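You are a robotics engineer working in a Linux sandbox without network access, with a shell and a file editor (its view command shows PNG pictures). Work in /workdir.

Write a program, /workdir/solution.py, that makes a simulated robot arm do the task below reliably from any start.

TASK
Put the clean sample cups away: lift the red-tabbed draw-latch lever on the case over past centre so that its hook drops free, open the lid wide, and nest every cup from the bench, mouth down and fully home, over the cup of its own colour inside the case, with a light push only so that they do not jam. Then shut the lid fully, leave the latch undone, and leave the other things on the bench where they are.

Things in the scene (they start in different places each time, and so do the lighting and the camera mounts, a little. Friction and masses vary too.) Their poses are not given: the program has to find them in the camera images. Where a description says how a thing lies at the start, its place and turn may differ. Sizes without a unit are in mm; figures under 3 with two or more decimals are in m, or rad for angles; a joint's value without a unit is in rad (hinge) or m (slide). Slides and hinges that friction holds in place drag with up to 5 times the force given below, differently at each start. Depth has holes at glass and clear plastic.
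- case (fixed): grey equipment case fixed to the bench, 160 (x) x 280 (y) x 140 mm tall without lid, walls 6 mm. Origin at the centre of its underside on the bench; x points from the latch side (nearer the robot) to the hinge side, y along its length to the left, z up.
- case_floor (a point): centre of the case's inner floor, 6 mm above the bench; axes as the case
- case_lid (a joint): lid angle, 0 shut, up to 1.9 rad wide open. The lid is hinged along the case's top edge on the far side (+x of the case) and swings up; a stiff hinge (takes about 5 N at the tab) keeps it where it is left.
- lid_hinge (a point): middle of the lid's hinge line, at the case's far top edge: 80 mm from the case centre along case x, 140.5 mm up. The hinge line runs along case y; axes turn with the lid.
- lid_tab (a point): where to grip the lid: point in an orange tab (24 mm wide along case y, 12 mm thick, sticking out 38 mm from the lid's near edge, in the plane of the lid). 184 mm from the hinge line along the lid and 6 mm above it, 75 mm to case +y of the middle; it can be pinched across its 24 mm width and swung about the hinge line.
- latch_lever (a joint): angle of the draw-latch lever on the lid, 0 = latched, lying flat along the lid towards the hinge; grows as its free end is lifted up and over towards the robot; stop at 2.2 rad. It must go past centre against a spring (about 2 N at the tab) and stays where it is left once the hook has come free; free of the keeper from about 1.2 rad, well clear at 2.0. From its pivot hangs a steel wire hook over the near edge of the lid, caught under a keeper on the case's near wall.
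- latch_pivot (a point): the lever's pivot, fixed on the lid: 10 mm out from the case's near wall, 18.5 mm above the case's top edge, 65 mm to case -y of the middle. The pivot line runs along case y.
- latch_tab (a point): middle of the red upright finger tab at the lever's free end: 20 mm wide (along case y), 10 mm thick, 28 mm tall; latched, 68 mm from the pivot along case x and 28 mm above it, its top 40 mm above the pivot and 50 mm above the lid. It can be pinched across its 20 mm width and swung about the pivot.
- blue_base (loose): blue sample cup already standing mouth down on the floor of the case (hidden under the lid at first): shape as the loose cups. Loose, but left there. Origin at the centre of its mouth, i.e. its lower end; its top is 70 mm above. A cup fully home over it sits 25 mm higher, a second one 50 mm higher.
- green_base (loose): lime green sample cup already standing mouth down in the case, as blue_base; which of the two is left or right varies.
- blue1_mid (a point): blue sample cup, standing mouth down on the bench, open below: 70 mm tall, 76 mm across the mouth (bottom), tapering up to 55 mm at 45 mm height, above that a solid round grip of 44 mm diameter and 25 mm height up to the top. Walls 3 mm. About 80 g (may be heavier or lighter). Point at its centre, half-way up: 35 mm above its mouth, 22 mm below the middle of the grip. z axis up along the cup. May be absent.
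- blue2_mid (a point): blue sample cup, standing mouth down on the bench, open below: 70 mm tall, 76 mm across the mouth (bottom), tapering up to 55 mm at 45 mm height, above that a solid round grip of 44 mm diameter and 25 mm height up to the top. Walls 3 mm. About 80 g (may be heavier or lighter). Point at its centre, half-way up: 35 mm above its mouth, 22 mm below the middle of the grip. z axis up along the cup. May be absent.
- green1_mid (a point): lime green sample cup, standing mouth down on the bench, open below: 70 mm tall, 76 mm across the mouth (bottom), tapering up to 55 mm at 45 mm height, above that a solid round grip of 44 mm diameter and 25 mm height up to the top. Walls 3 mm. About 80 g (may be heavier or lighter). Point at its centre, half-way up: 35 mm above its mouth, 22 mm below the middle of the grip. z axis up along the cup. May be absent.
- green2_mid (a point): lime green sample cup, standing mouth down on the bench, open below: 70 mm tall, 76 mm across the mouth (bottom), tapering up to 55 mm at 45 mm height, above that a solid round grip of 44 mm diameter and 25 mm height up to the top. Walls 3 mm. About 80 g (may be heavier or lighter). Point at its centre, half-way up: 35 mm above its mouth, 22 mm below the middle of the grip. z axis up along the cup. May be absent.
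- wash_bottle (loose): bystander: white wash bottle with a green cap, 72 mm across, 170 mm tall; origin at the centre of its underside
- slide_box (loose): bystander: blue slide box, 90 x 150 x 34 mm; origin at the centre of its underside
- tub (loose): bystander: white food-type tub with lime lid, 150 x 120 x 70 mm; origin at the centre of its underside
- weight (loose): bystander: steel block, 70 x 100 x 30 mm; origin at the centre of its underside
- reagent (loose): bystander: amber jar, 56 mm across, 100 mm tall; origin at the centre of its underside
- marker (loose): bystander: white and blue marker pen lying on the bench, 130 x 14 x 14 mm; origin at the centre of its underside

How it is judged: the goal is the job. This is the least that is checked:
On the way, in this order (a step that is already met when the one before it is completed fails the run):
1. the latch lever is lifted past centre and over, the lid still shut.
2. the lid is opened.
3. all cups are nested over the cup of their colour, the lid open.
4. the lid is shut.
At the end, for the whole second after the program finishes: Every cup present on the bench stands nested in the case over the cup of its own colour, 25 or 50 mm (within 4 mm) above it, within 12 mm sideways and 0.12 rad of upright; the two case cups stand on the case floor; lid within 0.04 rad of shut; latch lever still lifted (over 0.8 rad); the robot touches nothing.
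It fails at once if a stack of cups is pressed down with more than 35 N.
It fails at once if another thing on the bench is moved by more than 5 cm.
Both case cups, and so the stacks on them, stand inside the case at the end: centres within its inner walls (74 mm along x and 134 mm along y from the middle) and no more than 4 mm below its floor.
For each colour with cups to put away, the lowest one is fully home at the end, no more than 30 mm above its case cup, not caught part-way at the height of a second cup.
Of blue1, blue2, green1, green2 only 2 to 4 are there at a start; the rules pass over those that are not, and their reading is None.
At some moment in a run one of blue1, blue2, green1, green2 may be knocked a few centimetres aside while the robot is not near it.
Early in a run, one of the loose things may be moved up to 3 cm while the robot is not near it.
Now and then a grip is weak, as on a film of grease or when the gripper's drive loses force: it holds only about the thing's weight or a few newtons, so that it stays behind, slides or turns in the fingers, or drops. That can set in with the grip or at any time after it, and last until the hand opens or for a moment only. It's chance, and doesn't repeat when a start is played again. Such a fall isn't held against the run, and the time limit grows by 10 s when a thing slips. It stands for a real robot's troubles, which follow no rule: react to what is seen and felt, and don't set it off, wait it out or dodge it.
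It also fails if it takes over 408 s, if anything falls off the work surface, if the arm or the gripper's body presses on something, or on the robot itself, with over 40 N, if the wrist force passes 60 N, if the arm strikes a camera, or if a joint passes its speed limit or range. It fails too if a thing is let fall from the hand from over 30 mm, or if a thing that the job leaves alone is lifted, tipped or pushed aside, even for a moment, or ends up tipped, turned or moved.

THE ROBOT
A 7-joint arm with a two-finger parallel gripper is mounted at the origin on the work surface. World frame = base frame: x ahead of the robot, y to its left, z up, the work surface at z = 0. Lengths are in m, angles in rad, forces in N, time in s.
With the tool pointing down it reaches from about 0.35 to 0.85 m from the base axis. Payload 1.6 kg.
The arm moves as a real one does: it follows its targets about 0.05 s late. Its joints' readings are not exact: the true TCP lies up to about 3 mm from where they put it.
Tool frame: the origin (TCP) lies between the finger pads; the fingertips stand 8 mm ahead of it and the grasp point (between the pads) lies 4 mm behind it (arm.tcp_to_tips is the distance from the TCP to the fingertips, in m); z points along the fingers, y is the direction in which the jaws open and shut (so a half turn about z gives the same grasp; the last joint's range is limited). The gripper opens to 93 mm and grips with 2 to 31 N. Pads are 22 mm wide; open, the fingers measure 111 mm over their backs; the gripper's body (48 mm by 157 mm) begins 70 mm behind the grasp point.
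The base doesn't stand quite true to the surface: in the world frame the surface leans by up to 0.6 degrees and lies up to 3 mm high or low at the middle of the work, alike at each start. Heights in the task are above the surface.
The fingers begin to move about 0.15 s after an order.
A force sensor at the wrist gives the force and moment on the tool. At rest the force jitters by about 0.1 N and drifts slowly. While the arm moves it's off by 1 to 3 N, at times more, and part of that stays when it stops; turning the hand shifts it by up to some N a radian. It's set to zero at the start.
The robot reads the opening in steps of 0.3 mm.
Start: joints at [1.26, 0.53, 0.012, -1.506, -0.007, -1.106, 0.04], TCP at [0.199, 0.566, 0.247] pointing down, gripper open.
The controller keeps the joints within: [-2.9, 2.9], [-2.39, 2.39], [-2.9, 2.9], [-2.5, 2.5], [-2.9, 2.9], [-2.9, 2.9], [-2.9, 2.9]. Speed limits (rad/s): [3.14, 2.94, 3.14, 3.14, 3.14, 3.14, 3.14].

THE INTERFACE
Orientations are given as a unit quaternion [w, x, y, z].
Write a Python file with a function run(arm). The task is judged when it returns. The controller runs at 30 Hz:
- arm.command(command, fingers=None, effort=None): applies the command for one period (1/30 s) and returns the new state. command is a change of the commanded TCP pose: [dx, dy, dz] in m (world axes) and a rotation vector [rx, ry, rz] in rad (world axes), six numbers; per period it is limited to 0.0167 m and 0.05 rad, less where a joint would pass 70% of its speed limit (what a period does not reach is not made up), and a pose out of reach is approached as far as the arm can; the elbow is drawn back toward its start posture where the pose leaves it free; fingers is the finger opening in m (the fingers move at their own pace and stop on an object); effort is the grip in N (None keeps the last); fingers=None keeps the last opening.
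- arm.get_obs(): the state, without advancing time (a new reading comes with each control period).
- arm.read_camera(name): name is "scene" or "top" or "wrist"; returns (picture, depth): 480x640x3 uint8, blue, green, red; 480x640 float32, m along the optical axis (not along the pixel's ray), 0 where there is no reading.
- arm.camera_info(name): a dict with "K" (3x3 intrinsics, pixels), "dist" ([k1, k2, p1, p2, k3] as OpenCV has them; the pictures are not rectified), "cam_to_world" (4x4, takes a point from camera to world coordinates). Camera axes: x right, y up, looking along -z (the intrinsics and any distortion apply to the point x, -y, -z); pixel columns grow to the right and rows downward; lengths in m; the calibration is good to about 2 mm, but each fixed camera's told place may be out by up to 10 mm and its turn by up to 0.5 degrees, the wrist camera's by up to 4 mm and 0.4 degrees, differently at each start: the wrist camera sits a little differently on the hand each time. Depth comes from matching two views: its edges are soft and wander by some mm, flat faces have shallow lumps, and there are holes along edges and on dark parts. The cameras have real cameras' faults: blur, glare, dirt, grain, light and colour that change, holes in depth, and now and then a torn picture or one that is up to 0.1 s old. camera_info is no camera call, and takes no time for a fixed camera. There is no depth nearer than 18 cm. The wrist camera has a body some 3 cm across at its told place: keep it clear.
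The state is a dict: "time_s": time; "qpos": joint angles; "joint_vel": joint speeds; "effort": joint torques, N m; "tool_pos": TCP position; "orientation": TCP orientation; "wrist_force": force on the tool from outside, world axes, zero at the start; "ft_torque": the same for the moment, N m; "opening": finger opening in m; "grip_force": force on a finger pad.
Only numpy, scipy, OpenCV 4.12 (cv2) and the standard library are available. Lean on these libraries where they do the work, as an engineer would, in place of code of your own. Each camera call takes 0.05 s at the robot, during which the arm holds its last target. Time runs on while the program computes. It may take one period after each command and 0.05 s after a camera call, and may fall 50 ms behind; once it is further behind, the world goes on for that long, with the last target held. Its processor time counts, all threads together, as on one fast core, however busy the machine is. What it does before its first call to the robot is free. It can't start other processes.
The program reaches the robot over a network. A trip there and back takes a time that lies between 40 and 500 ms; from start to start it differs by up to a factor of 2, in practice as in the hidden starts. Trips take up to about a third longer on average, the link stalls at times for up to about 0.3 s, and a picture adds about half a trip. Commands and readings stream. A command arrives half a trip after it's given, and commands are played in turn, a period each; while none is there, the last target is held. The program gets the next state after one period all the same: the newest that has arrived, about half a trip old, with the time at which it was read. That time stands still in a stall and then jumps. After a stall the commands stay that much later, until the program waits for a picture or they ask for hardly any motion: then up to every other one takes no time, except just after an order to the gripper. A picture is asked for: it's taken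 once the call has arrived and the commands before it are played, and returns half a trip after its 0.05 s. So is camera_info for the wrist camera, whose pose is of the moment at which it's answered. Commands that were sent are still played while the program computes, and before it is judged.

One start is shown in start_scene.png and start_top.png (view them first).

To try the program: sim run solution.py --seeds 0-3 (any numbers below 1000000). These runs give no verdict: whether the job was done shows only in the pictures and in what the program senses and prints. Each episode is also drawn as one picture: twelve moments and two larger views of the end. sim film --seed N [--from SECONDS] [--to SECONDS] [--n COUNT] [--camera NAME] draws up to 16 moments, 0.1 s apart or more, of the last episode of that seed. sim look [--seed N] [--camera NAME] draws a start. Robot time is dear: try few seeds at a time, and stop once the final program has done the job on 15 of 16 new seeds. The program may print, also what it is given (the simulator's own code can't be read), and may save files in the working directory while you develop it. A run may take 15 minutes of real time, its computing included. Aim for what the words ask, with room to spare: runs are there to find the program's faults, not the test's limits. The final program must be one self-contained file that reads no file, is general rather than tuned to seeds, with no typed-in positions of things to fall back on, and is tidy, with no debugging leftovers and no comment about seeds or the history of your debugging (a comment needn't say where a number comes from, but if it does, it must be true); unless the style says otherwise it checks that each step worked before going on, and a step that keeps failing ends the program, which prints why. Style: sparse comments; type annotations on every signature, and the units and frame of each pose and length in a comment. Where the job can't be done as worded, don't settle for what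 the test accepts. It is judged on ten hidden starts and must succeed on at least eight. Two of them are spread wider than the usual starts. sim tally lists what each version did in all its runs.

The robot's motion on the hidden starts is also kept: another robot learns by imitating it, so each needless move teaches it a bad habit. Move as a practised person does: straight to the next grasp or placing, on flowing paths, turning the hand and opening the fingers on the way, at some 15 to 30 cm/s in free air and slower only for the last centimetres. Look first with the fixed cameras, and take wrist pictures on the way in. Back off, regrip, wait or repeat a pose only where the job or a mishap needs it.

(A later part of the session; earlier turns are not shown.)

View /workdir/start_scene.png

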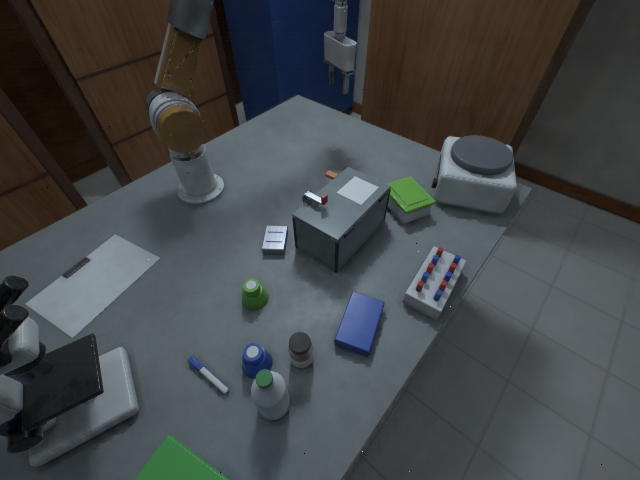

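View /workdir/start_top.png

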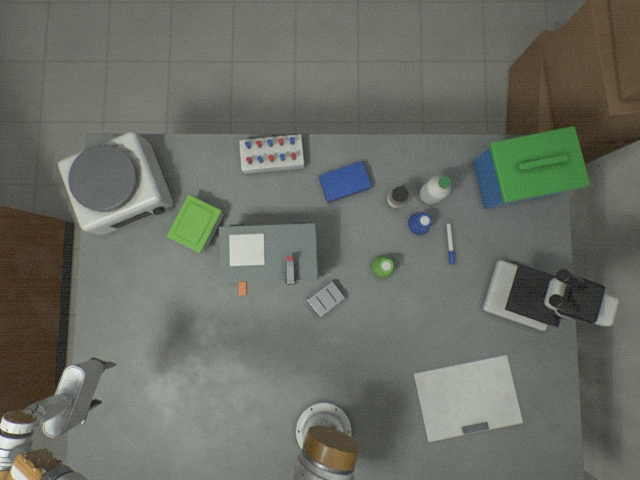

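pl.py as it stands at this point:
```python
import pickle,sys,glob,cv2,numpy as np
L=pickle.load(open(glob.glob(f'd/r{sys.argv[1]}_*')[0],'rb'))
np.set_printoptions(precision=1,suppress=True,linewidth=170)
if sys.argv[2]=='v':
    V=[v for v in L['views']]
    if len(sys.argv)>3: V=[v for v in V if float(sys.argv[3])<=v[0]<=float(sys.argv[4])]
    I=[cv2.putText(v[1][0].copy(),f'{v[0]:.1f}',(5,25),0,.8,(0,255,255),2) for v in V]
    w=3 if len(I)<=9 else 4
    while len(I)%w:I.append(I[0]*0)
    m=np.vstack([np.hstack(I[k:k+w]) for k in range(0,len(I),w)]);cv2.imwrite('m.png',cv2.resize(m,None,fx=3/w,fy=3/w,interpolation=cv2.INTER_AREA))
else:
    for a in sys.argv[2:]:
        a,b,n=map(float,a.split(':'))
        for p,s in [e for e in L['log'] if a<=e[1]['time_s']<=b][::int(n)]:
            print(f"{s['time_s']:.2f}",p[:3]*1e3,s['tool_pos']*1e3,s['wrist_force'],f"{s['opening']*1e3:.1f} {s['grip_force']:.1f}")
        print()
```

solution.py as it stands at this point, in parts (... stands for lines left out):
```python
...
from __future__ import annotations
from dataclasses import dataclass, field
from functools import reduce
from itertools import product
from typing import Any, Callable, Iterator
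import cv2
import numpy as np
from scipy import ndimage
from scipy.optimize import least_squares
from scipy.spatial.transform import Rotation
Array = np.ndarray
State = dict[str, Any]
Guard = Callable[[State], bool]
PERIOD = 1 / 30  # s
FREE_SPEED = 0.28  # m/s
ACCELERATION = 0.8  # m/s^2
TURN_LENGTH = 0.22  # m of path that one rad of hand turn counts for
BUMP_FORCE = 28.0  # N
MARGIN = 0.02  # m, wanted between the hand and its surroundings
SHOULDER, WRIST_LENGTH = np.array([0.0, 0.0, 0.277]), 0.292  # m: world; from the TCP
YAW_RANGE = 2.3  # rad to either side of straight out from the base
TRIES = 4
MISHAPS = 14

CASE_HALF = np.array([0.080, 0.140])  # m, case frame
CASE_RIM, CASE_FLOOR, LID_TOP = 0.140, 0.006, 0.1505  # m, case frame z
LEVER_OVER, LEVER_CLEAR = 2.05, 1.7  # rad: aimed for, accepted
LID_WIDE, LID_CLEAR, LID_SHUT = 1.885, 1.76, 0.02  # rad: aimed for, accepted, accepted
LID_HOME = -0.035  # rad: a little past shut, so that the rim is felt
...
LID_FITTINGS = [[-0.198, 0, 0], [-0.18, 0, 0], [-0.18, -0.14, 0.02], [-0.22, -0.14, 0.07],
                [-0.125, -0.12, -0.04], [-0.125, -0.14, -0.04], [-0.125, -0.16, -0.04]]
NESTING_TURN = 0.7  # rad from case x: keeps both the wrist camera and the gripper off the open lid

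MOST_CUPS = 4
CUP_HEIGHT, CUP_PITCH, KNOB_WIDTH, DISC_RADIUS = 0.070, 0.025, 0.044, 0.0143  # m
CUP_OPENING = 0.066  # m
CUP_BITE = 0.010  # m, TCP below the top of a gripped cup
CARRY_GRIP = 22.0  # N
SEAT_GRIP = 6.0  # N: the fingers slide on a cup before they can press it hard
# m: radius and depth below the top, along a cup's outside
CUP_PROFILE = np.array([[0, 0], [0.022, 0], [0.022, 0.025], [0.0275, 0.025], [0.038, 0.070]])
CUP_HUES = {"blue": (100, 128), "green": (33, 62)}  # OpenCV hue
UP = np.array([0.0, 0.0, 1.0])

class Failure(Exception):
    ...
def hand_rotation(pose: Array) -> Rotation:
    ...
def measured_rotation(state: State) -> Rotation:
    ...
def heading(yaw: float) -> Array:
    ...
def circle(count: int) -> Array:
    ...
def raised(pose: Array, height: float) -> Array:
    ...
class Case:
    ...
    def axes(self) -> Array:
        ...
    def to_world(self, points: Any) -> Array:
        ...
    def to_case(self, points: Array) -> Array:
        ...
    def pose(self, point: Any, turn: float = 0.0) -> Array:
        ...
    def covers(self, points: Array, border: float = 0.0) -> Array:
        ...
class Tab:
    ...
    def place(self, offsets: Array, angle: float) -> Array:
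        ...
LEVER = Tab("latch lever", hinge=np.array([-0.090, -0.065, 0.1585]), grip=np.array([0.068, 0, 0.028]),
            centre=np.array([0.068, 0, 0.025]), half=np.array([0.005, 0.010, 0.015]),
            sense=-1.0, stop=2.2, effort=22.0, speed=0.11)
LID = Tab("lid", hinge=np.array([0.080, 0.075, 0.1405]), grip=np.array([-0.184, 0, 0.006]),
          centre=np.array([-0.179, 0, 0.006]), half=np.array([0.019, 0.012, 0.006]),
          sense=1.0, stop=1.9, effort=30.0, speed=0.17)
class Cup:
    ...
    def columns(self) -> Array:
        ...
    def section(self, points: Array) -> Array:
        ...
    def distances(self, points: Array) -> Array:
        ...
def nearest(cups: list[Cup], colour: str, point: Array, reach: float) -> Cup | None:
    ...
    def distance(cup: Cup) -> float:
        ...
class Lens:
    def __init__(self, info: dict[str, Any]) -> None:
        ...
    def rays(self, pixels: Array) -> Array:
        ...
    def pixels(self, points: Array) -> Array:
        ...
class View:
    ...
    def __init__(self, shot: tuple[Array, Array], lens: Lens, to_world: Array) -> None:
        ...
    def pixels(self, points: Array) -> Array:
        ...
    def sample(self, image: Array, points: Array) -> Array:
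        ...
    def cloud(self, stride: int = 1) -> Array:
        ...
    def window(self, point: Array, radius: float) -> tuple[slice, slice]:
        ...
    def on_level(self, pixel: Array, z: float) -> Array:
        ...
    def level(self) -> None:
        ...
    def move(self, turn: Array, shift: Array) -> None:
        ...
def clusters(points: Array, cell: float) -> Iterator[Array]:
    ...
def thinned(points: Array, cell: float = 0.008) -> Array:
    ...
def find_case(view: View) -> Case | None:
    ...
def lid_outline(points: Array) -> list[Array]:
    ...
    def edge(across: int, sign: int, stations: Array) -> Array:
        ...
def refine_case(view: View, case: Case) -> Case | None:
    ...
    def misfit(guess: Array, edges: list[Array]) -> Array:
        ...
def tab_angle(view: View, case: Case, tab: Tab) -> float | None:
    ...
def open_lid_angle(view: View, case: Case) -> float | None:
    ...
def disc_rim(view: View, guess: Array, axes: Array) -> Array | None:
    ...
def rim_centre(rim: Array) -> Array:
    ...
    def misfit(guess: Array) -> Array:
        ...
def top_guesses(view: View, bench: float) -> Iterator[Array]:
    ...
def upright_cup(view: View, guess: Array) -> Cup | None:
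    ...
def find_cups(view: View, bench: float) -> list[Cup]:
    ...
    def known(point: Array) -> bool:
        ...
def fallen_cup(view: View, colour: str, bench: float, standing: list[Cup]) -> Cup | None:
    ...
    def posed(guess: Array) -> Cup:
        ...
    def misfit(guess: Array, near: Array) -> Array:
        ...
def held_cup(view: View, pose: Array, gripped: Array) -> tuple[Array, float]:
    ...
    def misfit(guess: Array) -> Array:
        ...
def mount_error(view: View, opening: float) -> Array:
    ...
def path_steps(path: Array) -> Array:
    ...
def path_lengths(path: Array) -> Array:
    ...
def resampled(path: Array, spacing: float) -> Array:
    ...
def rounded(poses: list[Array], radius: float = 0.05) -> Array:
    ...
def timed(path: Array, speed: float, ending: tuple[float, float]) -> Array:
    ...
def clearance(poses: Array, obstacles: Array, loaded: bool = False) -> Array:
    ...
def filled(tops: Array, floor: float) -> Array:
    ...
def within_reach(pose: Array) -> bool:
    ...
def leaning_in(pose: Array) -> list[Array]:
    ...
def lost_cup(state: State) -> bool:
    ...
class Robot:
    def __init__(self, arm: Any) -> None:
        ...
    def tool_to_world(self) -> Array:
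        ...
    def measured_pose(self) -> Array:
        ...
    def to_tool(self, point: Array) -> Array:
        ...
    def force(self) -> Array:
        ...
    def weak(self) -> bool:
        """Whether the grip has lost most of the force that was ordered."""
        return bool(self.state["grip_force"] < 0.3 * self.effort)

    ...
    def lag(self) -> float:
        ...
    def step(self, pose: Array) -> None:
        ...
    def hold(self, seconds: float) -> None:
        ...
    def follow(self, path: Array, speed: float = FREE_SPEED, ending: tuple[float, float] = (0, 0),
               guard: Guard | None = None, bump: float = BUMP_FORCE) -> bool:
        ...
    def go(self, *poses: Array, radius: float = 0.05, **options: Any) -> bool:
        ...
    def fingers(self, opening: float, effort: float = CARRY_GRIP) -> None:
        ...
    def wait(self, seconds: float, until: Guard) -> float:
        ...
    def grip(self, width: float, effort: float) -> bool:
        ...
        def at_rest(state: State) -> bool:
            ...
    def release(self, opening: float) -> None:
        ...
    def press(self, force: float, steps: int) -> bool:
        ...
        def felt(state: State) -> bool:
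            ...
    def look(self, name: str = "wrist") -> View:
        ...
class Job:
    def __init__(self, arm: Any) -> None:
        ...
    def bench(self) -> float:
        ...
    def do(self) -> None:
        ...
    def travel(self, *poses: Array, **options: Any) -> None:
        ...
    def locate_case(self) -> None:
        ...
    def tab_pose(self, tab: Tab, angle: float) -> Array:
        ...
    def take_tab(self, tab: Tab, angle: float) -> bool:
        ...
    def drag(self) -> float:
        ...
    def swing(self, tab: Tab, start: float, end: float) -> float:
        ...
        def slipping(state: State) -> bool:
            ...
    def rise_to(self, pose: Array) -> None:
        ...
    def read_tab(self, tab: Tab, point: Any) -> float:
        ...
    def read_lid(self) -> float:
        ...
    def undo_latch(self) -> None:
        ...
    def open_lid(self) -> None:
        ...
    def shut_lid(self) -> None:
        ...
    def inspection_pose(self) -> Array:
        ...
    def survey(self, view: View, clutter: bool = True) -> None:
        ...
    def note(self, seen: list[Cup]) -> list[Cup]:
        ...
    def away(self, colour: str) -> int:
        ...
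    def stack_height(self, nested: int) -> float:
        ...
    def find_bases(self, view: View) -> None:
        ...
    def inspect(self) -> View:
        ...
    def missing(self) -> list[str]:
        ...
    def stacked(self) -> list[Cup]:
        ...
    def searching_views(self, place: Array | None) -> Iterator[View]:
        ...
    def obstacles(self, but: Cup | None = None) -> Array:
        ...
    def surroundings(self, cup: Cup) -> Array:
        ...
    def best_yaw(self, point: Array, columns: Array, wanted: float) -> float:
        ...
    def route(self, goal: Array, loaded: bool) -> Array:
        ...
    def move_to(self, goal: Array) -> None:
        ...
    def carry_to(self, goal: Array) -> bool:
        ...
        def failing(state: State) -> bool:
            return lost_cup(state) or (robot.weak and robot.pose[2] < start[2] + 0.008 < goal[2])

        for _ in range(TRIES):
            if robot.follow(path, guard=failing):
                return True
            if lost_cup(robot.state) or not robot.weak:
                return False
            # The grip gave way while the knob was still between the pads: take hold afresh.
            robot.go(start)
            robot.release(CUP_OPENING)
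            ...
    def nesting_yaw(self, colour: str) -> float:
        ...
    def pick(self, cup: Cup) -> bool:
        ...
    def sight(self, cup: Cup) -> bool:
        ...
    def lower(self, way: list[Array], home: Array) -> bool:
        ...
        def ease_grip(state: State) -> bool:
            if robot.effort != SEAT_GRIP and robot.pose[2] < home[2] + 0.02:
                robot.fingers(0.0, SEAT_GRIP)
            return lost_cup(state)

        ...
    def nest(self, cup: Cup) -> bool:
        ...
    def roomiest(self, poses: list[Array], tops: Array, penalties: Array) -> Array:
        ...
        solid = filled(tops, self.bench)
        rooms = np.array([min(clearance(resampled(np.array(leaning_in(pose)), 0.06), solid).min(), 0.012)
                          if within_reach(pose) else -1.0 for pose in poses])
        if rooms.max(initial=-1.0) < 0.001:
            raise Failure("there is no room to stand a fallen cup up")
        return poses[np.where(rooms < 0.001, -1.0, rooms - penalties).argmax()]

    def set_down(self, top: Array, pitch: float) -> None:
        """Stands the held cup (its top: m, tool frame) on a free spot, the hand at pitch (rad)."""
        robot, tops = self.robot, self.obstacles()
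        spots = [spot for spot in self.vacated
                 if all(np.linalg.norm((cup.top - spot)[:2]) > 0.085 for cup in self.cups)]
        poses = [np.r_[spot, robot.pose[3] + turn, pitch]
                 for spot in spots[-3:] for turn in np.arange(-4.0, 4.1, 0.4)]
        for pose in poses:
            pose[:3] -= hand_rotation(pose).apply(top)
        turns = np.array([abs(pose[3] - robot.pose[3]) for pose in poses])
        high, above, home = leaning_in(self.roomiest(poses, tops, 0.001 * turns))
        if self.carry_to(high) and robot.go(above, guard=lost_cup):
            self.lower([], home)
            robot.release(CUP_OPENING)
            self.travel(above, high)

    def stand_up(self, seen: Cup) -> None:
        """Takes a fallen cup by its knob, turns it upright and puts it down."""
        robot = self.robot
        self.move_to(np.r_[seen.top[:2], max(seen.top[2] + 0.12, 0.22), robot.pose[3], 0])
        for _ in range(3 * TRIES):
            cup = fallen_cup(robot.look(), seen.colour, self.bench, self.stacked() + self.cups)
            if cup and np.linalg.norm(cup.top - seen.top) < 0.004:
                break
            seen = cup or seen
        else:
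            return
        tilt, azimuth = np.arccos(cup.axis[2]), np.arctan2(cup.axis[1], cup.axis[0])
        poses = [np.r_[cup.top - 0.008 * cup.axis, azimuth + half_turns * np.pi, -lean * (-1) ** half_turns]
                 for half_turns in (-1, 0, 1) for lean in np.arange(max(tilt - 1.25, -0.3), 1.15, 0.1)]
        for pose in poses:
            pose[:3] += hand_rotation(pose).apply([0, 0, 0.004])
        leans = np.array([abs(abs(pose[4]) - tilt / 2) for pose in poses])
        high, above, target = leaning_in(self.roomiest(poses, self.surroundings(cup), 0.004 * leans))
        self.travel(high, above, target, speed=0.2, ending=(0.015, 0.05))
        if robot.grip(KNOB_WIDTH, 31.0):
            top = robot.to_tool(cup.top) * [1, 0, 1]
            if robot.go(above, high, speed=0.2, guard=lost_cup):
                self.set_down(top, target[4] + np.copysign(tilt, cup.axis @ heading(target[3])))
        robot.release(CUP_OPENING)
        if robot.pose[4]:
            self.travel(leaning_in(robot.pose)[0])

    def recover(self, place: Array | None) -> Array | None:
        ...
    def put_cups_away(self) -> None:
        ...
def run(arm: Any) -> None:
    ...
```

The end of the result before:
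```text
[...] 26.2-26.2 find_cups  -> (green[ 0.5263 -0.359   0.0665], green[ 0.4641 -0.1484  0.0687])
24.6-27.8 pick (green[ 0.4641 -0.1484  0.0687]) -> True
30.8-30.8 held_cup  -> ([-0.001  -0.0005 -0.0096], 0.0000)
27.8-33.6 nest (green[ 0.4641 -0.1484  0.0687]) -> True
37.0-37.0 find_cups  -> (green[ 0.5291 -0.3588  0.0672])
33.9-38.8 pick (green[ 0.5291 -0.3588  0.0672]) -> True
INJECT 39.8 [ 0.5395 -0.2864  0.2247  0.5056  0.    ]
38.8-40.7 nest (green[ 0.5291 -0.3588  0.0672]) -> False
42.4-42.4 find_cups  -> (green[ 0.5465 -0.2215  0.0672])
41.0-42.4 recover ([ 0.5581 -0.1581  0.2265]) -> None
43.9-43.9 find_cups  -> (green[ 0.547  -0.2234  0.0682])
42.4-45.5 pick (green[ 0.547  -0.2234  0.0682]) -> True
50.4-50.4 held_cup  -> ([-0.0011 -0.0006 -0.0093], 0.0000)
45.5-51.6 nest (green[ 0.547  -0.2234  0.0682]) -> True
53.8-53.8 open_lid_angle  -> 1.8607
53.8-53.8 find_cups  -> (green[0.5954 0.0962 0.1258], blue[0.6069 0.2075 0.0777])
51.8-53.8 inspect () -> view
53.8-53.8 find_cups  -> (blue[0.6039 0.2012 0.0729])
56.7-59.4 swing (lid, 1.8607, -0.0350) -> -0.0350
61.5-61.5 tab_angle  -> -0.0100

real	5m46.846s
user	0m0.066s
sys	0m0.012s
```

```bash
cd /workdir; grep -e grip -e press -e lower d/e11_* d/e10_* d/e9_*| cut -d: -f2 | tr '\n' ';'; echo; python3 pl.py 11 30.8:34:2 58.6:60.4:2 45.4:48.2:3;  python3 pl.py 9 67.5:69.9:3; python3 pl.py 10 v 72 76
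```

View /workdir/m.png

```text
5.6-6.3 grip (0.0200, 22.0000) -> True;10.9-11.6 grip (0.0240, 30.0000) -> True;20.6-21.2 grip (0.0440, 22.0000) -> True;27.1-27.8 grip (0.0440, 22.0000) -> True;31.8-33.6 press (2.1753, 2) -> True;30.8-33.6 lower  -> True;38.0-38.8 grip (0.0440, 22.0000) -> True;44.9-45.5 grip (0.0440, 22.0000) -> True;46.8-47.5 grip (0.0440, 22.0000) -> True;51.3-51.6 press (2.1880, 2) -> True;50.4-51.6 lower  -> True;55.8-56.7 grip (0.0240, 30.0000) -> True;59.4-59.7 press (8.3102, 4) -> True;5.4-6.0 grip (0.0200, 22.0000) -> True;10.6-11.3 grip (0.0240, 30.0000) -> True;20.0-20.6 grip (0.0440, 22.0000) -> True;26.2-26.8 grip (0.0440, 22.0000) -> True;31.0-31.1 press (1.8752, 2) -> True;30.0-31.1 lower  -> True;35.2-35.8 grip (0.0440, 22.0000) -> True;42.0-42.6 grip (0.0440, 22.0000) -> True;46.1-46.2 press (1.8633, 2) -> True;45.1-46.2 lower  -> True;50.3-50.9 grip (0.0440, 22.0000) -> True;57.0-57.8 grip (0.0440, 22.0000) -> True;59.0-59.6 grip (0.0440, 22.0000) -> True;63.4-63.6 press (2.3648, 2) -> True;62.5-63.6 lower  -> True;68.2-68.8 grip (0.0440, 22.0000) -> True;5.1-5.7 grip (0.0200, 22.0000) -> True;10.2-10.7 grip (0.0240, 30.0000) -> True;19.6-20.1 grip (0.0440, 22.0000) -> True;25.8-26.3 grip (0.0440, 22.0000) -> True;30.2-30.3 press (1.9746, 2) -> True;29.3-30.3 lower  -> True;34.7-35.2 grip (0.0440, 22.0000) -> True;40.7-41.3 grip (0.0440, 22.0000) -> True;45.4-45.4 press (2.1476, 2) -> True;44.4-45.4 lower  -> True;50.5-51.1 grip (0.0440, 22.0000) -> True;56.9-57.5 grip (0.0440, 22.0000) -> True;61.2-61.3 press (2.5249, 2) -> True;60.3-61.3 lower  -> True;65.1-65.7 grip (0.0240, 30.0000) -> True;68.4-69.3 press (7.2929, 4) -> True;
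30.85 [594.7  94.1 160.8] [594.9  94.2 162. ] [ 2.  -0.  -0.7] 43.6 22.0
30.90 [594.7  94.1 159.7] [594.8  94.2 162. ] [ 2.1 -0.1 -0.8] 43.6 22.0
30.96 [594.9  94.1 156. ] [594.8  94.2 161.9] [ 2.2 -0.1 -0.8] 43.6 22.0
31.02 [595.3  94.1 149.1] [594.8  94.2 161.7] [ 2.4 -0.2 -0.8] 43.6 22.0
31.09 [595.6  94.2 140. ] [594.7  94.2 161.4] [ 2.1  0.1 -0.7] 43.6 22.0
31.16 [595.8  94.2 130. ] [594.7  94.3 161.2] [ 2.   0.1 -0.7] 43.6 22.0
31.23 [595.8  94.2 120. ] [595.1  94.4 160.8] [ 1.8 -0.6 -0.6] 43.6 22.0
31.32 [595.8  94.2 110.4] [596.6  94.7 158.2] [ 2.7 -0.4  0.1] 43.6 22.0
31.39 [595.8  94.2 102.5] [597.3  94.7 151.1] [ 2.4 -0.3 -0.2] 43.6 22.0
31.46 [595.8  94.2  97.4] [596.9  94.7 140.9] [ 2.4 -0.6 -0.6] 43.6 22.0
31.51 [595.8  94.2  94.3] [596.2  94.5 132.3] [ 2.3 -0.6 -1.7] 43.6 22.0
31.59 [595.8  94.2  92. ] [595.4  94.4 120.2] [ 1.4 -0.5 -1.1] 43.6 22.0
31.66 [595.8  94.2  89.9] [595.7  94.4 111. ] [ 2.3 -0.8 -2.1] 43.9 6.0
31.72 [595.8  94.2  88.7] [595.5  94.4 103.4] [ 2.3 -0.4 -1.4] 43.9 6.0
31.79 [595.8  94.2  88.3] [595.   94.3  96.1] [ 1.9 -0.3 -1.7] 43.9 6.0
31.85 [595.8  94.2  88.3] [595.   94.3  93.2] [ 2.3 -0.4 -0.7] 43.9 6.0
31.92 [595.8  94.2  88.3] [595.7  94.3  91.9] [ 1.9 -0.3  0.5] 43.9 6.0
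31.99 [595.8  94.2  88.3] [596.5  94.5  91. ] [ 2.  -0.   0.9] 43.9 6.0
32.04 [595.8  94.2  88.3] [596.6  94.6  90.3] [1.9 0.  0.8] 43.9 6.0
32.11 [595.8  94.2  88.3] [596.4  94.6  89.4] [ 1.9 -0.1  0.3] 43.9 6.0
32.18 [595.8  94.2  88.3] [596.3  94.5  89. ] [ 1.9 -0.1  0.6] 43.9 6.0
32.26 [595.8  94.2  88.3] [596.3  94.5  89. ] [ 2.3 -0.4  0.6] 43.9 6.0
32.32 [595.8  94.2  88.3] [596.3  94.5  89. ] [ 2.1 -0.2  0.5] 43.9 6.0
32.39 [595.8  94.2  87.9] [596.2  94.5  88.9] [ 2.3 -0.5  0.6] 43.9 6.0
32.46 [595.8  94.2  86.9] [596.2  94.5  88.8] [ 2.3 -0.2  0.8] 43.9 6.0
32.52 [595.8  94.2  86. ] [596.1  94.5  88.7] [ 2.  -0.2  1. ] 43.9 6.0
32.57 [595.8  94.2  85.8] [596.1  94.4  88.7] [ 2.4 -0.2  0.9] 43.9 6.0
32.62 [595.8  94.2  85.8] [596.1  94.4  88.6] [ 2.1 -0.2  0.9] 43.9 6.0
32.72 [595.8  94.2  85.8] [596.   94.4  88.5] [ 1.9 -0.4  0.7] 43.9 6.0
32.79 [595.8  94.2  85.8] [596.2  94.5  87.8] [ 2.4 -0.3  0.4] 43.9 6.0
32.84 [595.8  94.2  85.8] [596.1  94.4  87. ] [2.5 0.1 0.2] 43.9 6.0
32.92 [595.8  94.2  85.8] [595.9  94.4  85.8] [ 2.7 -0.5  0.3] 43.9 6.0
32.98 [595.8  94.2  85.8] [595.8  94.3  85.5] [ 2.5 -0.5  0.7] 43.9 6.0
33.06 [595.8  94.2  85.8] [595.8  94.3  85.5] [ 2.4 -0.4  0.3] 43.9 6.0
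33.11 [595.8  94.2  85.7] [595.7  94.3  85.5] [ 2.2 -0.4  0.2] 43.9 6.0
33.19 [595.8  94.2  84.9] [595.7  94.4  85.5] [ 2.4 -0.4  0.1] 43.9 6.0
33.26 [595.8  94.2  83.9] [595.7  94.4  85.5] [ 2.5 -0.3  0.1] 43.9 6.0
33.32 [595.8  94.2  83.3] [595.7  94.4  85.5] [ 2.5 -0.2  0.1] 43.9 6.0
33.39 [595.8  94.2  83.3] [595.7  94.4  85.5] [ 2.5 -0.4 -0.2] 43.9 6.0
33.45 [595.8  94.2  83.3] [595.7  94.4  85.6] [ 2.2 -0.3 -0.2] 43.9 6.0
33.48 [595.8  94.2  83.3] [595.8  94.4  85.6] [ 1.9 -0.6  0.3] 43.9 6.0
33.58 [595.8  94.2  83.3] [596.3  94.6  85.2] [ 1.9 -0.2  0.8] 43.9 6.0
33.65 [595.8  94.2  83.3] [596.4  94.7  84.4] [ 1.9 -0.2  3.1] 43.9 7.4
33.73 [595.8  94.2  83.3] [596.4  94.7  84.1] [2.  0.2 4.3] 43.9 8.1
33.78 [595.8  94.2  83.3] [596.4  94.6  84.1] [1.8 0.2 4.4] 43.9 8.0
33.86 [595.8  94.2  83.3] [596.4  94.6  84.1] [1.9 0.1 4.1] 43.9 8.0
33.92 [595.8  94.2  83.4] [596.4  94.6  84.1] [ 2.1 -0.   4.2] 43.9 8.1
33.94 [595.8  94.2  84.6] [596.4  94.6  84.1] [2.2 0.2 4.8] 43.9 8.2
33.94 [595.8  94.1  88.2] [596.4  94.6  84.1] [2.2 0.2 4.8] 43.9 8.2

58.60 [526.2 230.2 198.1] [566.6 223.1 266.6] [-3.1 -9.4 13.9] 23.8 30.1
58.62 [522.7 230.5 187.3] [563.5 223.4 263.3] [-3.3 -9.  13.7] 23.8 30.1
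58.73 [520.  230.7 176.4] [551.1 224.6 248.3] [-4.  -9.2 12.7] 23.8 30.1
58.80 [517.9 230.9 166. ] [544.3 225.2 238.5] [-4.1 -9.4 11.6] 23.8 30.1
58.87 [516.7 231.  157.6] [538.3 225.8 228.7] [-3.1 -9.6 11.1] 23.8 30.0
58.93 [516.1 231.1 152.2] [533.  226.3 218.7] [-3.5 -9.5 10. ] 23.8 30.0
58.99 [515.8 231.1 148.8] [528.8 226.7 209.5] [-3.6 -9.8  9. ] 23.8 30.0
59.07 [515.7 231.1 146.2] [524.1 227.2 197.2] [-3.3 -8.5  8.2] 23.8 30.0
59.13 [515.6 231.2 143.5] [520.6 227.5 186. ] [-2.8 -9.2  8. ] 23.8 30.0
59.13 [515.5 231.2 140.8] [520.6 227.5 186. ] [-2.8 -9.2  8. ] 23.8 30.0
59.25 [515.4 231.2 138.3] [516.3 228.  166.8] [-2.  -8.5  6.3] 23.8 30.0
59.29 [515.4 231.2 136.7] [515.4 228.1 160.9] [-1.8 -8.4  5.3] 23.8 30.0
59.39 [515.4 231.2 136.1] [514.3 228.2 151.2] [-1.7 -8.1  4.6] 23.8 30.0
59.47 [515.4 231.2 136. ] [514.  228.3 147.7] [-2.7 -7.9  5.2] 23.8 30.0
59.53 [515.4 231.2 136. ] [513.9 228.3 145.6] [-3.2 -8.3  5.8] 23.8 30.0
59.60 [515.4 231.2 136. ] [513.8 228.3 143.4] [-2.5 -7.2  4.9] 24.1 9.0
59.67 [515.4 231.2 136. ] [513.8 228.4 140.8] [-2.3 -7.7  4.5] 24.1 9.0
59.73 [515.4 231.2 136. ] [514.  228.3 139.1] [-2.2 -8.1 16.3] 24.1 8.9
59.77 [515.4 231.2 136. ] [514.4 228.3 138.4] [-3.8 -7.9 15.6] 24.1 8.9
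59.86 [515.4 231.2 136. ] [514.6 228.3 138. ] [-4.2 -7.8 15.6] 24.1 8.9
59.92 [515.4 231.2 136. ] [514.6 228.3 138. ] [-3.9 -8.  15.7] 24.1 8.9
59.99 [515.4 231.2 136.5] [514.6 228.3 138. ] [-4.3 -8.1 15.4] 24.1 8.9
60.03 [515.4 231.2 138.7] [514.6 228.3 138. ] [-4.1 -8.1 15.3] 24.1 8.9
60.12 [515.4 231.2 144. ] [514.6 228.3 138. ] [-4.4 -8.5 15.4] 23.8 21.9
60.18 [515.4 231.2 152.9] [514.6 228.3 138. ] [-4.1 -8.  15.3] 23.8 21.9
60.26 [515.3 231.2 165.4] [514.7 228.3 138. ] [-0.7 -7.4  5.4] 24.4 2.7
60.32 [514.6 231.3 181.1] [516.4 230.3 137.5] [ 3.7 -1.3  0. ] 34.2 0.0
60.40 [512.5 231.4 198.7] [515.8 231.  136.8] [ 3.5 -1.6 -0. ] 47.1 0.0

45.42 [ 547.  -223.4   58.2] [ 547.3 -223.2   58.9] [ 2.3 -0.1  0.1] 56.0 0.0
45.52 [ 547.  -223.4   58.2] [ 547.3 -223.2   58.9] [2.  0.  1.4] 43.6 22.0
45.60 [ 547.  -223.4   58.7] [ 547.3 -223.2   58.9] [2.  0.1 1.2] 43.6 22.0
45.71 [ 547.  -223.4   63.2] [ 547.2 -223.3   58.8] [ 2.5 -0.4  0.6] 43.9 6.6
45.82 [ 547.  -223.4   67.2] [ 547.1 -223.4   58.6] [ 2.5 -0.8  0.8] 43.9 6.2
45.91 [ 547.  -223.4   67.1] [ 547.  -223.4   58.5] [ 2.6 -0.2  0.6] 43.9 6.2
46.02 [ 547.  -223.4   63.4] [ 545.7 -222.9   59.6] [ 2.8 -0.1 -1.2] 43.9 6.2
46.12 [ 547.  -223.4   59.1] [ 546.  -223.2   65.2] [ 2.1  0.5 -0.1] 43.6 6.2
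46.22 [ 547.  -223.4   58.2] [ 547.4 -223.7   68.9] [ 3.  -0.6  0. ] 43.0 22.0
46.32 [ 547.  -223.4   58.2] [ 547.8 -223.8   67.7] [ 1.2  0.5 10.2] 43.0 22.0
46.38 [ 547.  -223.4   58.2] [ 548.1 -224.    66.9] [-5.5  6.3 43.3] 43.3 22.1
46.50 [ 547.  -223.4   58.2] [ 549.3 -224.2   65. ] [-5.1  7.3 43.9] 43.3 22.2
46.61 [ 547.  -223.4   58.2] [ 549.6 -224.3   64.4] [-4.4  6.3 40.7] 43.3 22.2
46.70 [ 547.  -223.4   58.2] [ 550.3 -224.5   62.6] [ 3.3 -0.7  0.9] 51.7 0.0
46.82 [ 547.  -223.4   58.2] [ 547.6 -223.5   58.8] [ 2.4 -0.2 -0.1] 64.6 0.0
46.88 [ 547.  -223.4   58.2] [ 547.3 -223.4   58.2] [ 2.5 -0.3  0. ] 65.7 0.0
47.01 [ 547.  -223.4   58.2] [ 547.3 -223.3   58.1] [ 2.5 -0.3  0.1] 66.0 0.0
47.11 [ 547.  -223.4   58.2] [ 547.2 -223.1   58.1] [ 2.4 -0.3  0.4] 66.0 0.0
47.22 [ 547.  -223.4   58.2] [ 547.1 -223.    58. ] [ 2.6 -0.3 -0. ] 66.0 0.0
47.31 [ 547.  -223.4   58.2] [ 547.1 -223.    58. ] [ 2.4 -0.2  0.3] 61.1 0.0
47.41 [ 547.  -223.4   58.2] [ 547.1 -222.9   58.2] [2.9 0.6 0.5] 43.6 22.0
47.52 [ 547.  -223.4   58.4] [ 547.1 -222.9   58.3] [ 2.4 -0.  -0.3] 43.6 22.0
47.62 [ 547.  -223.4   61. ] [ 547.1 -222.9   58.3] [ 2.4 -0.  -0.3] 43.6 22.0
47.72 [ 547.  -223.4   70.2] [ 547.1 -222.9   58.3] [ 2.7  0.  -0.2] 43.6 22.0
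47.77 [ 547.  -223.4   87.6] [ 547.1 -222.9   58.3] [ 2.5 -0.1 -0.1] 43.6 22.0
47.91 [ 547.  -223.4  112.2] [ 546.9 -222.8   58.8] [ 2.7 -0.2 -0.7] 43.6 22.0
48.01 [ 547.  -223.4  139.9] [ 545.4 -222.2   62.6] [ 2.  -0.1 -1.9] 43.6 22.0
48.12 [ 547.2 -221.9  167.8] [ 545.3 -222.    76.6] [ 2.8 -0.2 -2.2] 43.6 22.0
48.20 [ 548.3 -214.8  193. ] [ 545.9 -222.1   94.8] [ 2.4 -0.4 -1.1] 43.6 22.0

67.51 [512.4 284.  219.6] [534.1 278.6 258.9] [ -7.6 -12.6  15.8] 23.8 30.0
67.58 [505.9 284.3 203.9] [525.8 279.1 248. ] [ -8.9 -12.5  13.8] 23.8 30.0
67.71 [500.9 284.5 187.7] [514.1 279.8 229.4] [ -6.7 -12.4  11.6] 23.8 30.0
67.81 [497.4 284.7 171.7] [506.4 280.3 213.7] [ -8.7 -12.3  11. ] 23.8 30.0
67.88 [495.7 284.8 159.8] [501.5 280.6 201.3] [ -9.7 -12.2  10.1] 23.8 30.0
68.00 [495.2 284.8 153.9] [495.6 281.  181.5] [ -8.6 -11.9   9.5] 23.8 30.0
68.09 [494.9 284.8 149.8] [492.7 281.2 167. ] [ -7.6 -10.8   6.9] 23.8 30.0
68.18 [494.8 284.8 145.8] [491.3 281.3 156.8] [ -7.3 -11.1   5.9] 23.8 30.0
68.31 [494.7 284.8 142.3] [490.8 281.4 150.8] [ -8.7 -10.8   5.8] 23.8 30.0
68.41 [494.7 284.8 140.8] [490.6 281.4 147.5] [ -8.3 -10.7   5.1] 24.1 9.0
68.50 [494.7 284.8 140.8] [490.6 281.4 144. ] [ -7.5 -10.1   3.6] 24.1 9.0
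68.51 [494.7 284.8 140.8] [490.5 281.4 143.7] [ -7.7 -10.1   3.6] 24.1 9.0
68.51 [494.7 284.8 140.8] [490.5 281.4 143.7] [ -7.7 -10.1   3.6] 24.1 9.0
68.78 [494.7 284.8 140.8] [490.5 281.4 140. ] [ -7.5 -10.1   3.6] 24.1 9.0
68.90 [494.7 284.8 140.7] [490.5 281.4 140. ] [-7.8 -9.9  3.8] 24.1 9.0
69.00 [494.7 284.8 139.4] [490.5 281.4 140. ] [ -7.6 -10.1   3.6] 24.1 9.0
69.10 [494.7 284.8 138.3] [490.5 281.4 140. ] [ -7.6 -10.    3.7] 24.1 9.0
69.20 [494.7 284.8 138.3] [490.5 281.5 140. ] [ -8.3 -10.5   4. ] 24.1 9.0
69.31 [494.7 284.8 138.3] [490.5 281.5 139.1] [ -8.7 -10.3   9.6] 24.1 9.0
69.40 [494.7 284.8 138.3] [490.9 281.4 138.7] [ -8.1 -10.8  11.1] 24.1 8.9
69.50 [494.7 284.8 138.3] [490.9 281.4 138.7] [ -7.8 -10.8  10.7] 24.1 8.9
69.61 [494.7 284.8 138.8] [490.9 281.4 138.7] [ -8.8 -11.3  11.6] 23.8 21.9
69.71 [494.7 284.8 143.2] [493.6 283.1 138.8] [ 3.2 -3.3  0.3] 30.4 0.0
69.81 [494.7 284.8 155.2] [495.4 284.3 139.3] [ 3.  -4.6  0.3] 47.1 0.0
69.89 [494.4 284.8 175.2] [494.9 284.3 139.7] [ 2.5 -4.8 -0.4] 49.4 0.0
```

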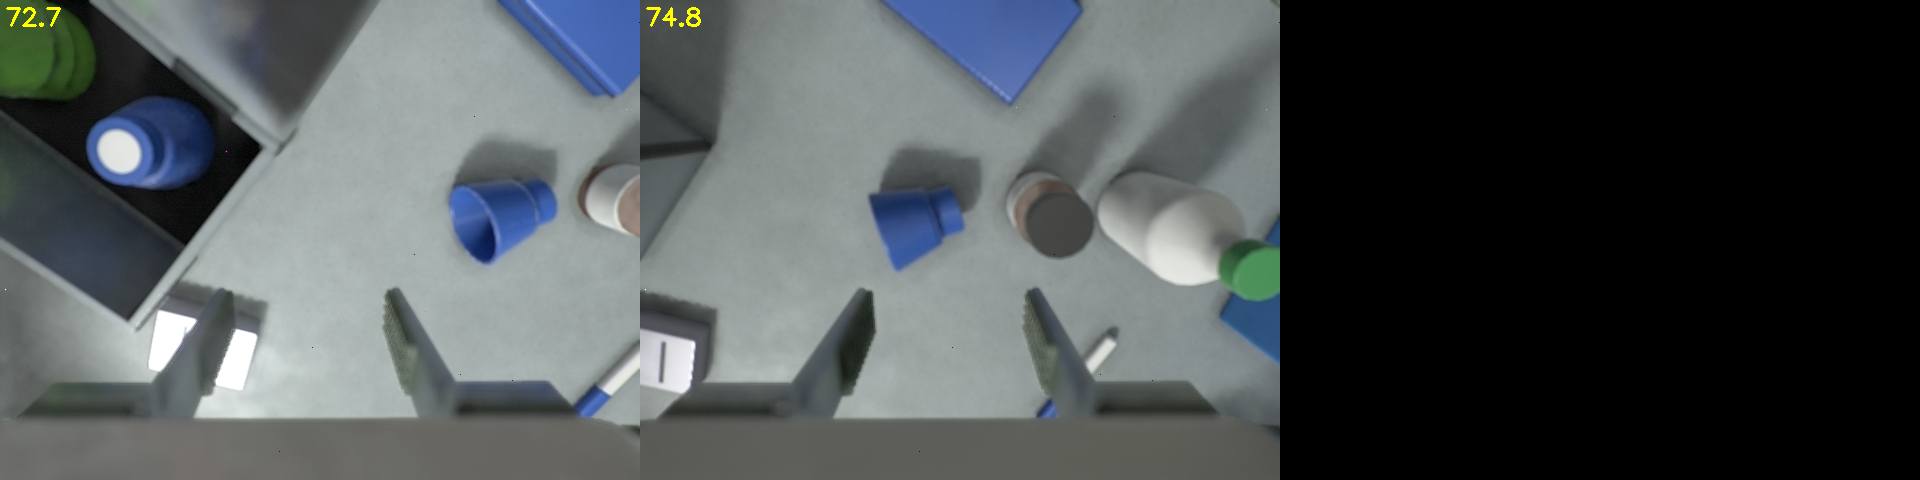

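```bash
cd /workdir; python3 - <<'E'
exec(open('ed.py').read())
rep("< 0.3 * self.effort","< 0.4 * self.effort")
rep("            robot.go(start)\n","            robot.fingers(0.0, SEAT_GRIP)\n            robot.go(start)\n")
rep("YAW_RANGE =","PITCH_RANGE = (-1.1, 1.3)  # rad, for a hand near the bench\nYAW_RANGE =")
rep("CARRY_GRIP =","SELF_RIGHTING = 0.45  # rad: a cup let go on its rim at this tilt rocks upright\nCARRY_GRIP =")
rep('''    def set_down(self, top: Array, pitch: float) -> None:
        """Stands the held cup (its top: m, tool frame) on a free spot, the hand at pitch (rad)."""
        robot, tops = self.robot, self.obstacles()
        spots = [spot for spot in self.vacated
''','''    def set_down(self, top: Array, righting: float) -> None:
        """Stands the held cup on a free spot.

        top is in m, tool frame; righting is the hand's pitch (rad) that would hold the cup upright.
        """
        robot, tops = self.robot, self.obstacles()
        pitch = float(np.clip(righting, *PITCH_RANGE))
        tilt = abs(righting - pitch)
        on_rim = CUP_HEIGHT * (np.cos(tilt) - 1) + CUP_PROFILE[-1, 0] * np.sin(tilt)  # m
        spots = [spot + on_rim * UP for spot in self.vacated
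''')
span("        poses = [np.r_[cup.top - 0.008","        self.travel(high, above, target",'''        poses, penalties = [], []
        for half_turns, lean in product((-1, 0, 1), np.arange(-0.3, 1.15, 0.1)):
            sign = -1 if half_turns else 1
            righting = sign * (tilt - lean)
            left_over = abs(righting - np.clip(righting, *PITCH_RANGE))
            if left_over < SELF_RIGHTING:
                pose = np.r_[cup.top - 0.008 * cup.axis, azimuth + half_turns * np.pi, -sign * lean]
                pose[:3] += hand_rotation(pose).apply([0, 0, 0.004])
                poses.append(pose)
                penalties.append(0.004 * abs(lean - tilt / 2) + 0.008 * left_over)
        high, above, target = leaning_in(self.roomiest(poses, self.surroundings(cup), np.array(penalties)))
''')
save()
E
cat > inj2.py <<'E'

_on=Job.nest; _done=set()
def _nest2(s,cup):
    key=(cup.colour,s.nested[cup.colour])
    if sum(s.total.values())>2: return _on(s,cup)
    if key in _done: return _oc(s,cup)
    _done.add(key); r=s.robot; p=r.pose.copy()
    a=np.r_[p[:2],.2,p[3],0]; b=np.r_[.47,-.27,.2,1.3 if len(_done)==1 else -1.6,0]; c=b+[0,0,-.06,0,1.0]
    r.go(a,b,c); r.hold(.3); r.release(.066); r.hold(.3); r.go(b); _L['ev'].append((0,0,f'TOPPLE {_t():.1f}')); r.hold(.4)
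    return False
Job.nest=_nest2
E
sed -i 's/^_plan=.*/_plan=[0.95,1.05,1.15,0.85]; _n=[0]; _seen=set()/' inj.py
cat solution.py dbg.py inj.py inj2.py > inject.py; time sim run inject.py --seeds 0,1,2,5;  tail -n 200 d/e1[2-5]_* | grep -v -e best_yaw -e take_tab -e press -e lower -e swing -e _case -e tab_angle -e mount| cut -c1-200
```

```text
seed 0: ran (29.19 s, 0.91 s of it while the program computed)
  peaks (forces smoothed over 0.04 s; joint_speed as a share of its limit): {'wrist_N': 19.27, 'joint_speed': 0.31}
  printed:
    Stopped: there is no room to stand a fallen cup up.
    d/r12_4167.pkl
seed 1: ran (68.84 s, 0.07 s of it while the program computed)
  peaks (forces smoothed over 0.04 s; joint_speed as a share of its limit): {'wrist_N': 20.94, 'joint_speed': 0.49}
  printed:
    Done: the cups are nested and the lid is shut.
    d/r14_4162.pkl
seed 2: ran (29.4 s, 0.47 s of it while the program computed)
  peaks (forces smoothed over 0.04 s; joint_speed as a share of its limit): {'wrist_N': 15.44, 'joint_speed': 0.28}
  printed:
    Stopped: there is no room to stand a fallen cup up.
    d/r13_4072.pkl
seed 5: ran (81.16 s, 0.39 s of it while the program computed)
  peaks (forces smoothed over 0.04 s; joint_speed as a share of its limit): {'wrist_N': 18.33, 'joint_speed': 0.49}
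  printed:
    Done: the cups are nested and the lid is shut.
    d/r15_4143.pkl
seed 0 drawn, picture: /workdir/pics/film_17_0.png
seed 1 drawn, picture: /workdir/pics/film_17_1.png
seed 2 drawn, picture: /workdir/pics/film_17_2.png
seed 5 drawn, picture: /workdir/pics/film_17_5.png
4 run
==> d/e12_4167.txt <==
4.3-4.3 find_cups  -> (blue[ 0.4338 -0.0536  0.0716], green[ 0.4498 -0.2826  0.0704], green[ 0.5628 -0.2534  0.0705])
5.3-6.0 grip (0.0200, 22.0000) -> True
10.6-11.2 grip (0.0240, 30.0000) -> True
15.8-15.8 open_lid_angle  -> 1.8663
15.8-15.8 find_cups  -> (blue[0.5567 0.1105 0.0755], green[0.5865 0.2301 0.0777], green[ 0.5587 -0.2545  0.0622])
15.8-15.8 find_cups  -> (blue[ 0.4337 -0.0536  0.0707], green[ 0.4497 -0.2823  0.0717], blue[0.5603 0.1105 0.0795], green[ 0.5626 -0.2526  0.0741])
18.6-18.6 find_cups  -> (green[ 0.4481 -0.287   0.0668], blue[ 0.4327 -0.0568  0.0708])
19.6-20.2 grip (0.0440, 22.0000) -> True
15.8-20.2 pick (blue[ 0.4327 -0.0568  0.0708]) -> True
INJECT 21.4 [0.5107 0.0483 0.2268 0.5024 0.    ]
20.2-22.1 nest (blue[ 0.4327 -0.0568  0.0708]) -> False
24.4-24.4 open_lid_angle  -> 1.8637
24.4-24.4 find_cups  -> (blue[0.559  0.1157 0.0771], green[0.5872 0.2302 0.0794], green[ 0.5594 -0.2544  0.0633])
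22.5-24.4 inspect () -> view
24.4-24.4 fallen_cup  -> blue[0.4959 0.0561 0.0259]
26.5-26.5 fallen_cup  -> blue[0.4896 0.063  0.0476]
27.4-27.4 fallen_cup  -> blue[0.4868 0.0649 0.0462]

==> d/e13_4072.txt <==
4.3-4.3 find_cups  -> (blue[ 0.3728 -0.2955  0.0703], blue[ 0.5359 -0.16    0.069 ], green[ 0.6345 -0.3045  0.0681])
5.3-5.9 grip (0.0200, 22.0000) -> True
10.4-11.1 grip (0.0240, 30.0000) -> True
15.8-15.8 open_lid_angle  -> 1.8686
15.8-15.8 find_cups  -> (blue[ 0.5301 -0.158   0.0653], blue[0.6053 0.0662 0.0733], green[0.6333 0.1877 0.0754], green[ 0.6279 -0.3049  0.0631])
15.8-15.8 find_cups  -> (blue[ 0.3728 -0.2955  0.0706], blue[ 0.5359 -0.1599  0.0701], blue[0.6092 0.0649 0.0747], green[ 0.6341 -0.3042  0.0695])
18.7-18.7 find_cups  -> (blue[ 0.5336 -0.1604  0.0682], green[ 0.6309 -0.3072  0.0673])
19.7-20.4 grip (0.0440, 22.0000) -> True
15.8-20.4 pick (blue[ 0.5336 -0.1604  0.0682]) -> True
INJECT 21.7 [ 0.5788 -0.0184  0.2246  0.5268  0.    ]
20.4-22.6 nest (blue[ 0.5336 -0.1604  0.0682]) -> False
24.5-24.5 open_lid_angle  -> 1.8665
24.5-24.5 find_cups  -> (blue[0.6059 0.0664 0.0746], green[0.6338 0.1874 0.0765], green[ 0.6283 -0.3058  0.0636])
22.8-24.5 inspect () -> view
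24.5-24.5 fallen_cup  -> blue[0.5886 0.0711 0.1088]
26.2-26.2 fallen_cup  -> None
26.8-26.8 fallen_cup  -> None
27.3-27.3 fallen_cup  -> None
27.8-27.8 fallen_cup  -> blue[0.5885 0.0709 0.1093]

==> d/e14_4162.txt <==
4.9-4.9 find_cups  -> (blue[ 0.4299 -0.2467  0.0719], green[ 0.5344 -0.1847  0.0711])
6.0-6.7 grip (0.0200, 22.0000) -> True
11.4-12.1 grip (0.0240, 30.0000) -> True
16.8-16.8 open_lid_angle  -> 1.8612
16.8-16.8 find_cups  -> (blue[ 0.6186 -0.0179  0.076 ], green[0.5919 0.1073 0.0782], green[ 0.5248 -0.1846  0.0671])
16.8-16.8 find_cups  -> (blue[ 0.4299 -0.2465  0.0733], green[ 0.5345 -0.1847  0.0717], blue[ 0.6224 -0.0168  0.0767])
19.7-19.7 find_cups  -> (blue[ 0.4254 -0.2507  0.0695], green[ 0.5311 -0.1897  0.0701])
20.7-21.4 grip (0.0440, 22.0000) -> True
16.8-21.4 pick (green[ 0.5311 -0.1897  0.0701]) -> True
TOPPLE 25.8
27.7-27.7 find_cups  -> (blue[ 0.4291 -0.2508  0.0689], green[ 0.5202 -0.2249  0.0691])
26.4-27.7 recover ([ 0.471  -0.2685  0.2018]) -> None
29.4-29.4 find_cups  -> (green[ 0.5208 -0.2247  0.0705], blue[ 0.4293 -0.2511  0.0694])
30.3-31.1 grip (0.0440, 22.0000) -> True
27.7-31.1 pick (green[ 0.5208 -0.2247  0.0705]) -> True
34.1-34.1 held_cup  -> ([-0.0004 -0.     -0.0096], 0.0000)
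31.1-35.4 nest (green[ 0.5208 -0.2247  0.0705]) -> True
38.4-38.4 find_cups  -> (blue[ 0.43   -0.2514  0.0707])
39.3-40.0 grip (0.0440, 22.0000) -> True
35.6-40.0 pick (blue[ 0.43   -0.2514  0.0707]) -> True
TOPPLE 45.9
47.7-47.7 find_cups  -> (blue[ 0.4661 -0.349   0.068 ])
46.5-47.7 recover ([ 0.4695 -0.2708  0.2006]) -> None
50.9-50.9 find_cups  -> (blue[ 0.4656 -0.3514  0.0699])
51.9-52.6 grip (0.0440, 22.0000) -> True
47.7-52.6 pick (blue[ 0.4656 -0.3514  0.0699]) -> True
56.0-56.0 held_cup  -> ([-0.0007  0.0001 -0.0092], 0.0000)
52.6-57.3 nest (blue[ 0.4656 -0.3514  0.0699]) -> True
59.7-59.7 open_lid_angle  -> 1.8573
59.7-59.7 find_cups  -> (blue[ 0.6183 -0.0158  0.1016], green[0.589  0.1119 0.1033])
57.6-59.7 inspect () -> view
59.7-59.7 find_cups  -> (blue[ 0.6242 -0.024   0.1016])
61.6-62.4 grip (0.0240, 30.0000) -> True

==> d/e15_4143.txt <==
4.5-4.5 find_cups  -> (green[ 0.4441 -0.1813  0.0726], green[ 0.5296 -0.3577  0.0697])
5.6-6.3 grip (0.0200, 22.0000) -> True
10.9-11.6 grip (0.0240, 30.0000) -> True
16.3-16.3 open_lid_angle  -> 1.8566
16.3-16.3 find_cups  -> (green[0.5942 0.0936 0.074 ], blue[0.6055 0.2079 0.0761])
16.3-16.3 find_cups  -> (green[ 0.4439 -0.1807  0.0761], green[ 0.5296 -0.3573  0.0701], green[0.5992 0.0906 0.0811])
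19.6-19.6 find_cups  -> (green[ 0.5267 -0.3589  0.0667], green[ 0.4419 -0.1824  0.0681])
20.6-21.2 grip (0.0440, 22.0000) -> True
16.3-21.2 pick (green[ 0.4419 -0.1824  0.0681]) -> True
TOPPLE 25.8
27.5-27.5 find_cups  -> (green[ 0.4926 -0.1972  0.0674])
26.4-27.5 recover ([ 0.4708 -0.2687  0.2013]) -> None
29.3-29.3 find_cups  -> (green[ 0.5272 -0.3589  0.0669], green[ 0.4925 -0.1967  0.0683])
30.3-30.9 grip (0.0440, 22.0000) -> True
27.5-30.9 pick (green[ 0.4925 -0.1967  0.0683]) -> True
33.9-33.9 held_cup  -> ([-0.001  -0.0005 -0.0095], 0.0000)
30.9-35.1 nest (green[ 0.4925 -0.1967  0.0683]) -> True
38.5-38.5 find_cups  -> (green[ 0.5288 -0.3594  0.0674])
39.5-40.2 grip (0.0440, 22.0000) -> True
35.3-40.2 pick (green[ 0.5288 -0.3594  0.0674]) -> True
TOPPLE 45.8
47.5-47.5 find_cups  -> ()
47.5-47.5 fallen_cup  -> green[ 0.3415 -0.2762  0.0166]
49.2-49.2 fallen_cup  -> green[ 0.3407 -0.277   0.0182]
49.2-49.2 roomiest  -> [ 0.3453 -0.2844  0.0157 -1.0164  0.2   ]
51.8-52.5 grip (0.0440, 31.0000) -> True
54.0-54.0 roomiest  -> [ 0.4419 -0.1823  0.0691 -1.0164 -1.1   ]
54.0-59.9 set_down ([-0.0075  0.     -0.004 ], -1.5433) -> None
47.5-60.3 stand_up (green[ 0.3415 -0.2762  0.0166]) -> None
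46.4-60.3 recover ([ 0.4699 -0.2703  0.2008]) -> [ 0.4419 -0.1823  0.27  ]
61.8-61.8 find_cups  -> (green[ 0.4611 -0.2092  0.0685])
60.3-61.8 recover ([ 0.4419 -0.1823  0.27  ]) -> None
64.2-64.2 find_cups  -> (green[ 0.4598 -0.2101  0.0683])
65.2-65.9 grip (0.0440, 22.0000) -> True
61.8-65.9 pick (green[ 0.4598 -0.2101  0.0683]) -> True
68.8-68.8 held_cup  -> ([-0.0009 -0.0005 -0.0092], 0.0000)
65.9-70.0 nest (green[ 0.4598 -0.2101  0.0683]) -> True
72.2-72.2 open_lid_angle  -> 1.8595
72.2-72.2 find_cups  -> (green[0.5945 0.0956 0.1255], blue[0.6067 0.2076 0.0776])
70.2-72.2 inspect () -> view
72.2-72.2 find_cups  -> (blue[0.6073 0.1919 0.073 ])
74.1-74.8 grip (0.0240, 30.0000) -> True

real	5m57.026s
user	0m0.105s
sys	0m0.018s
```

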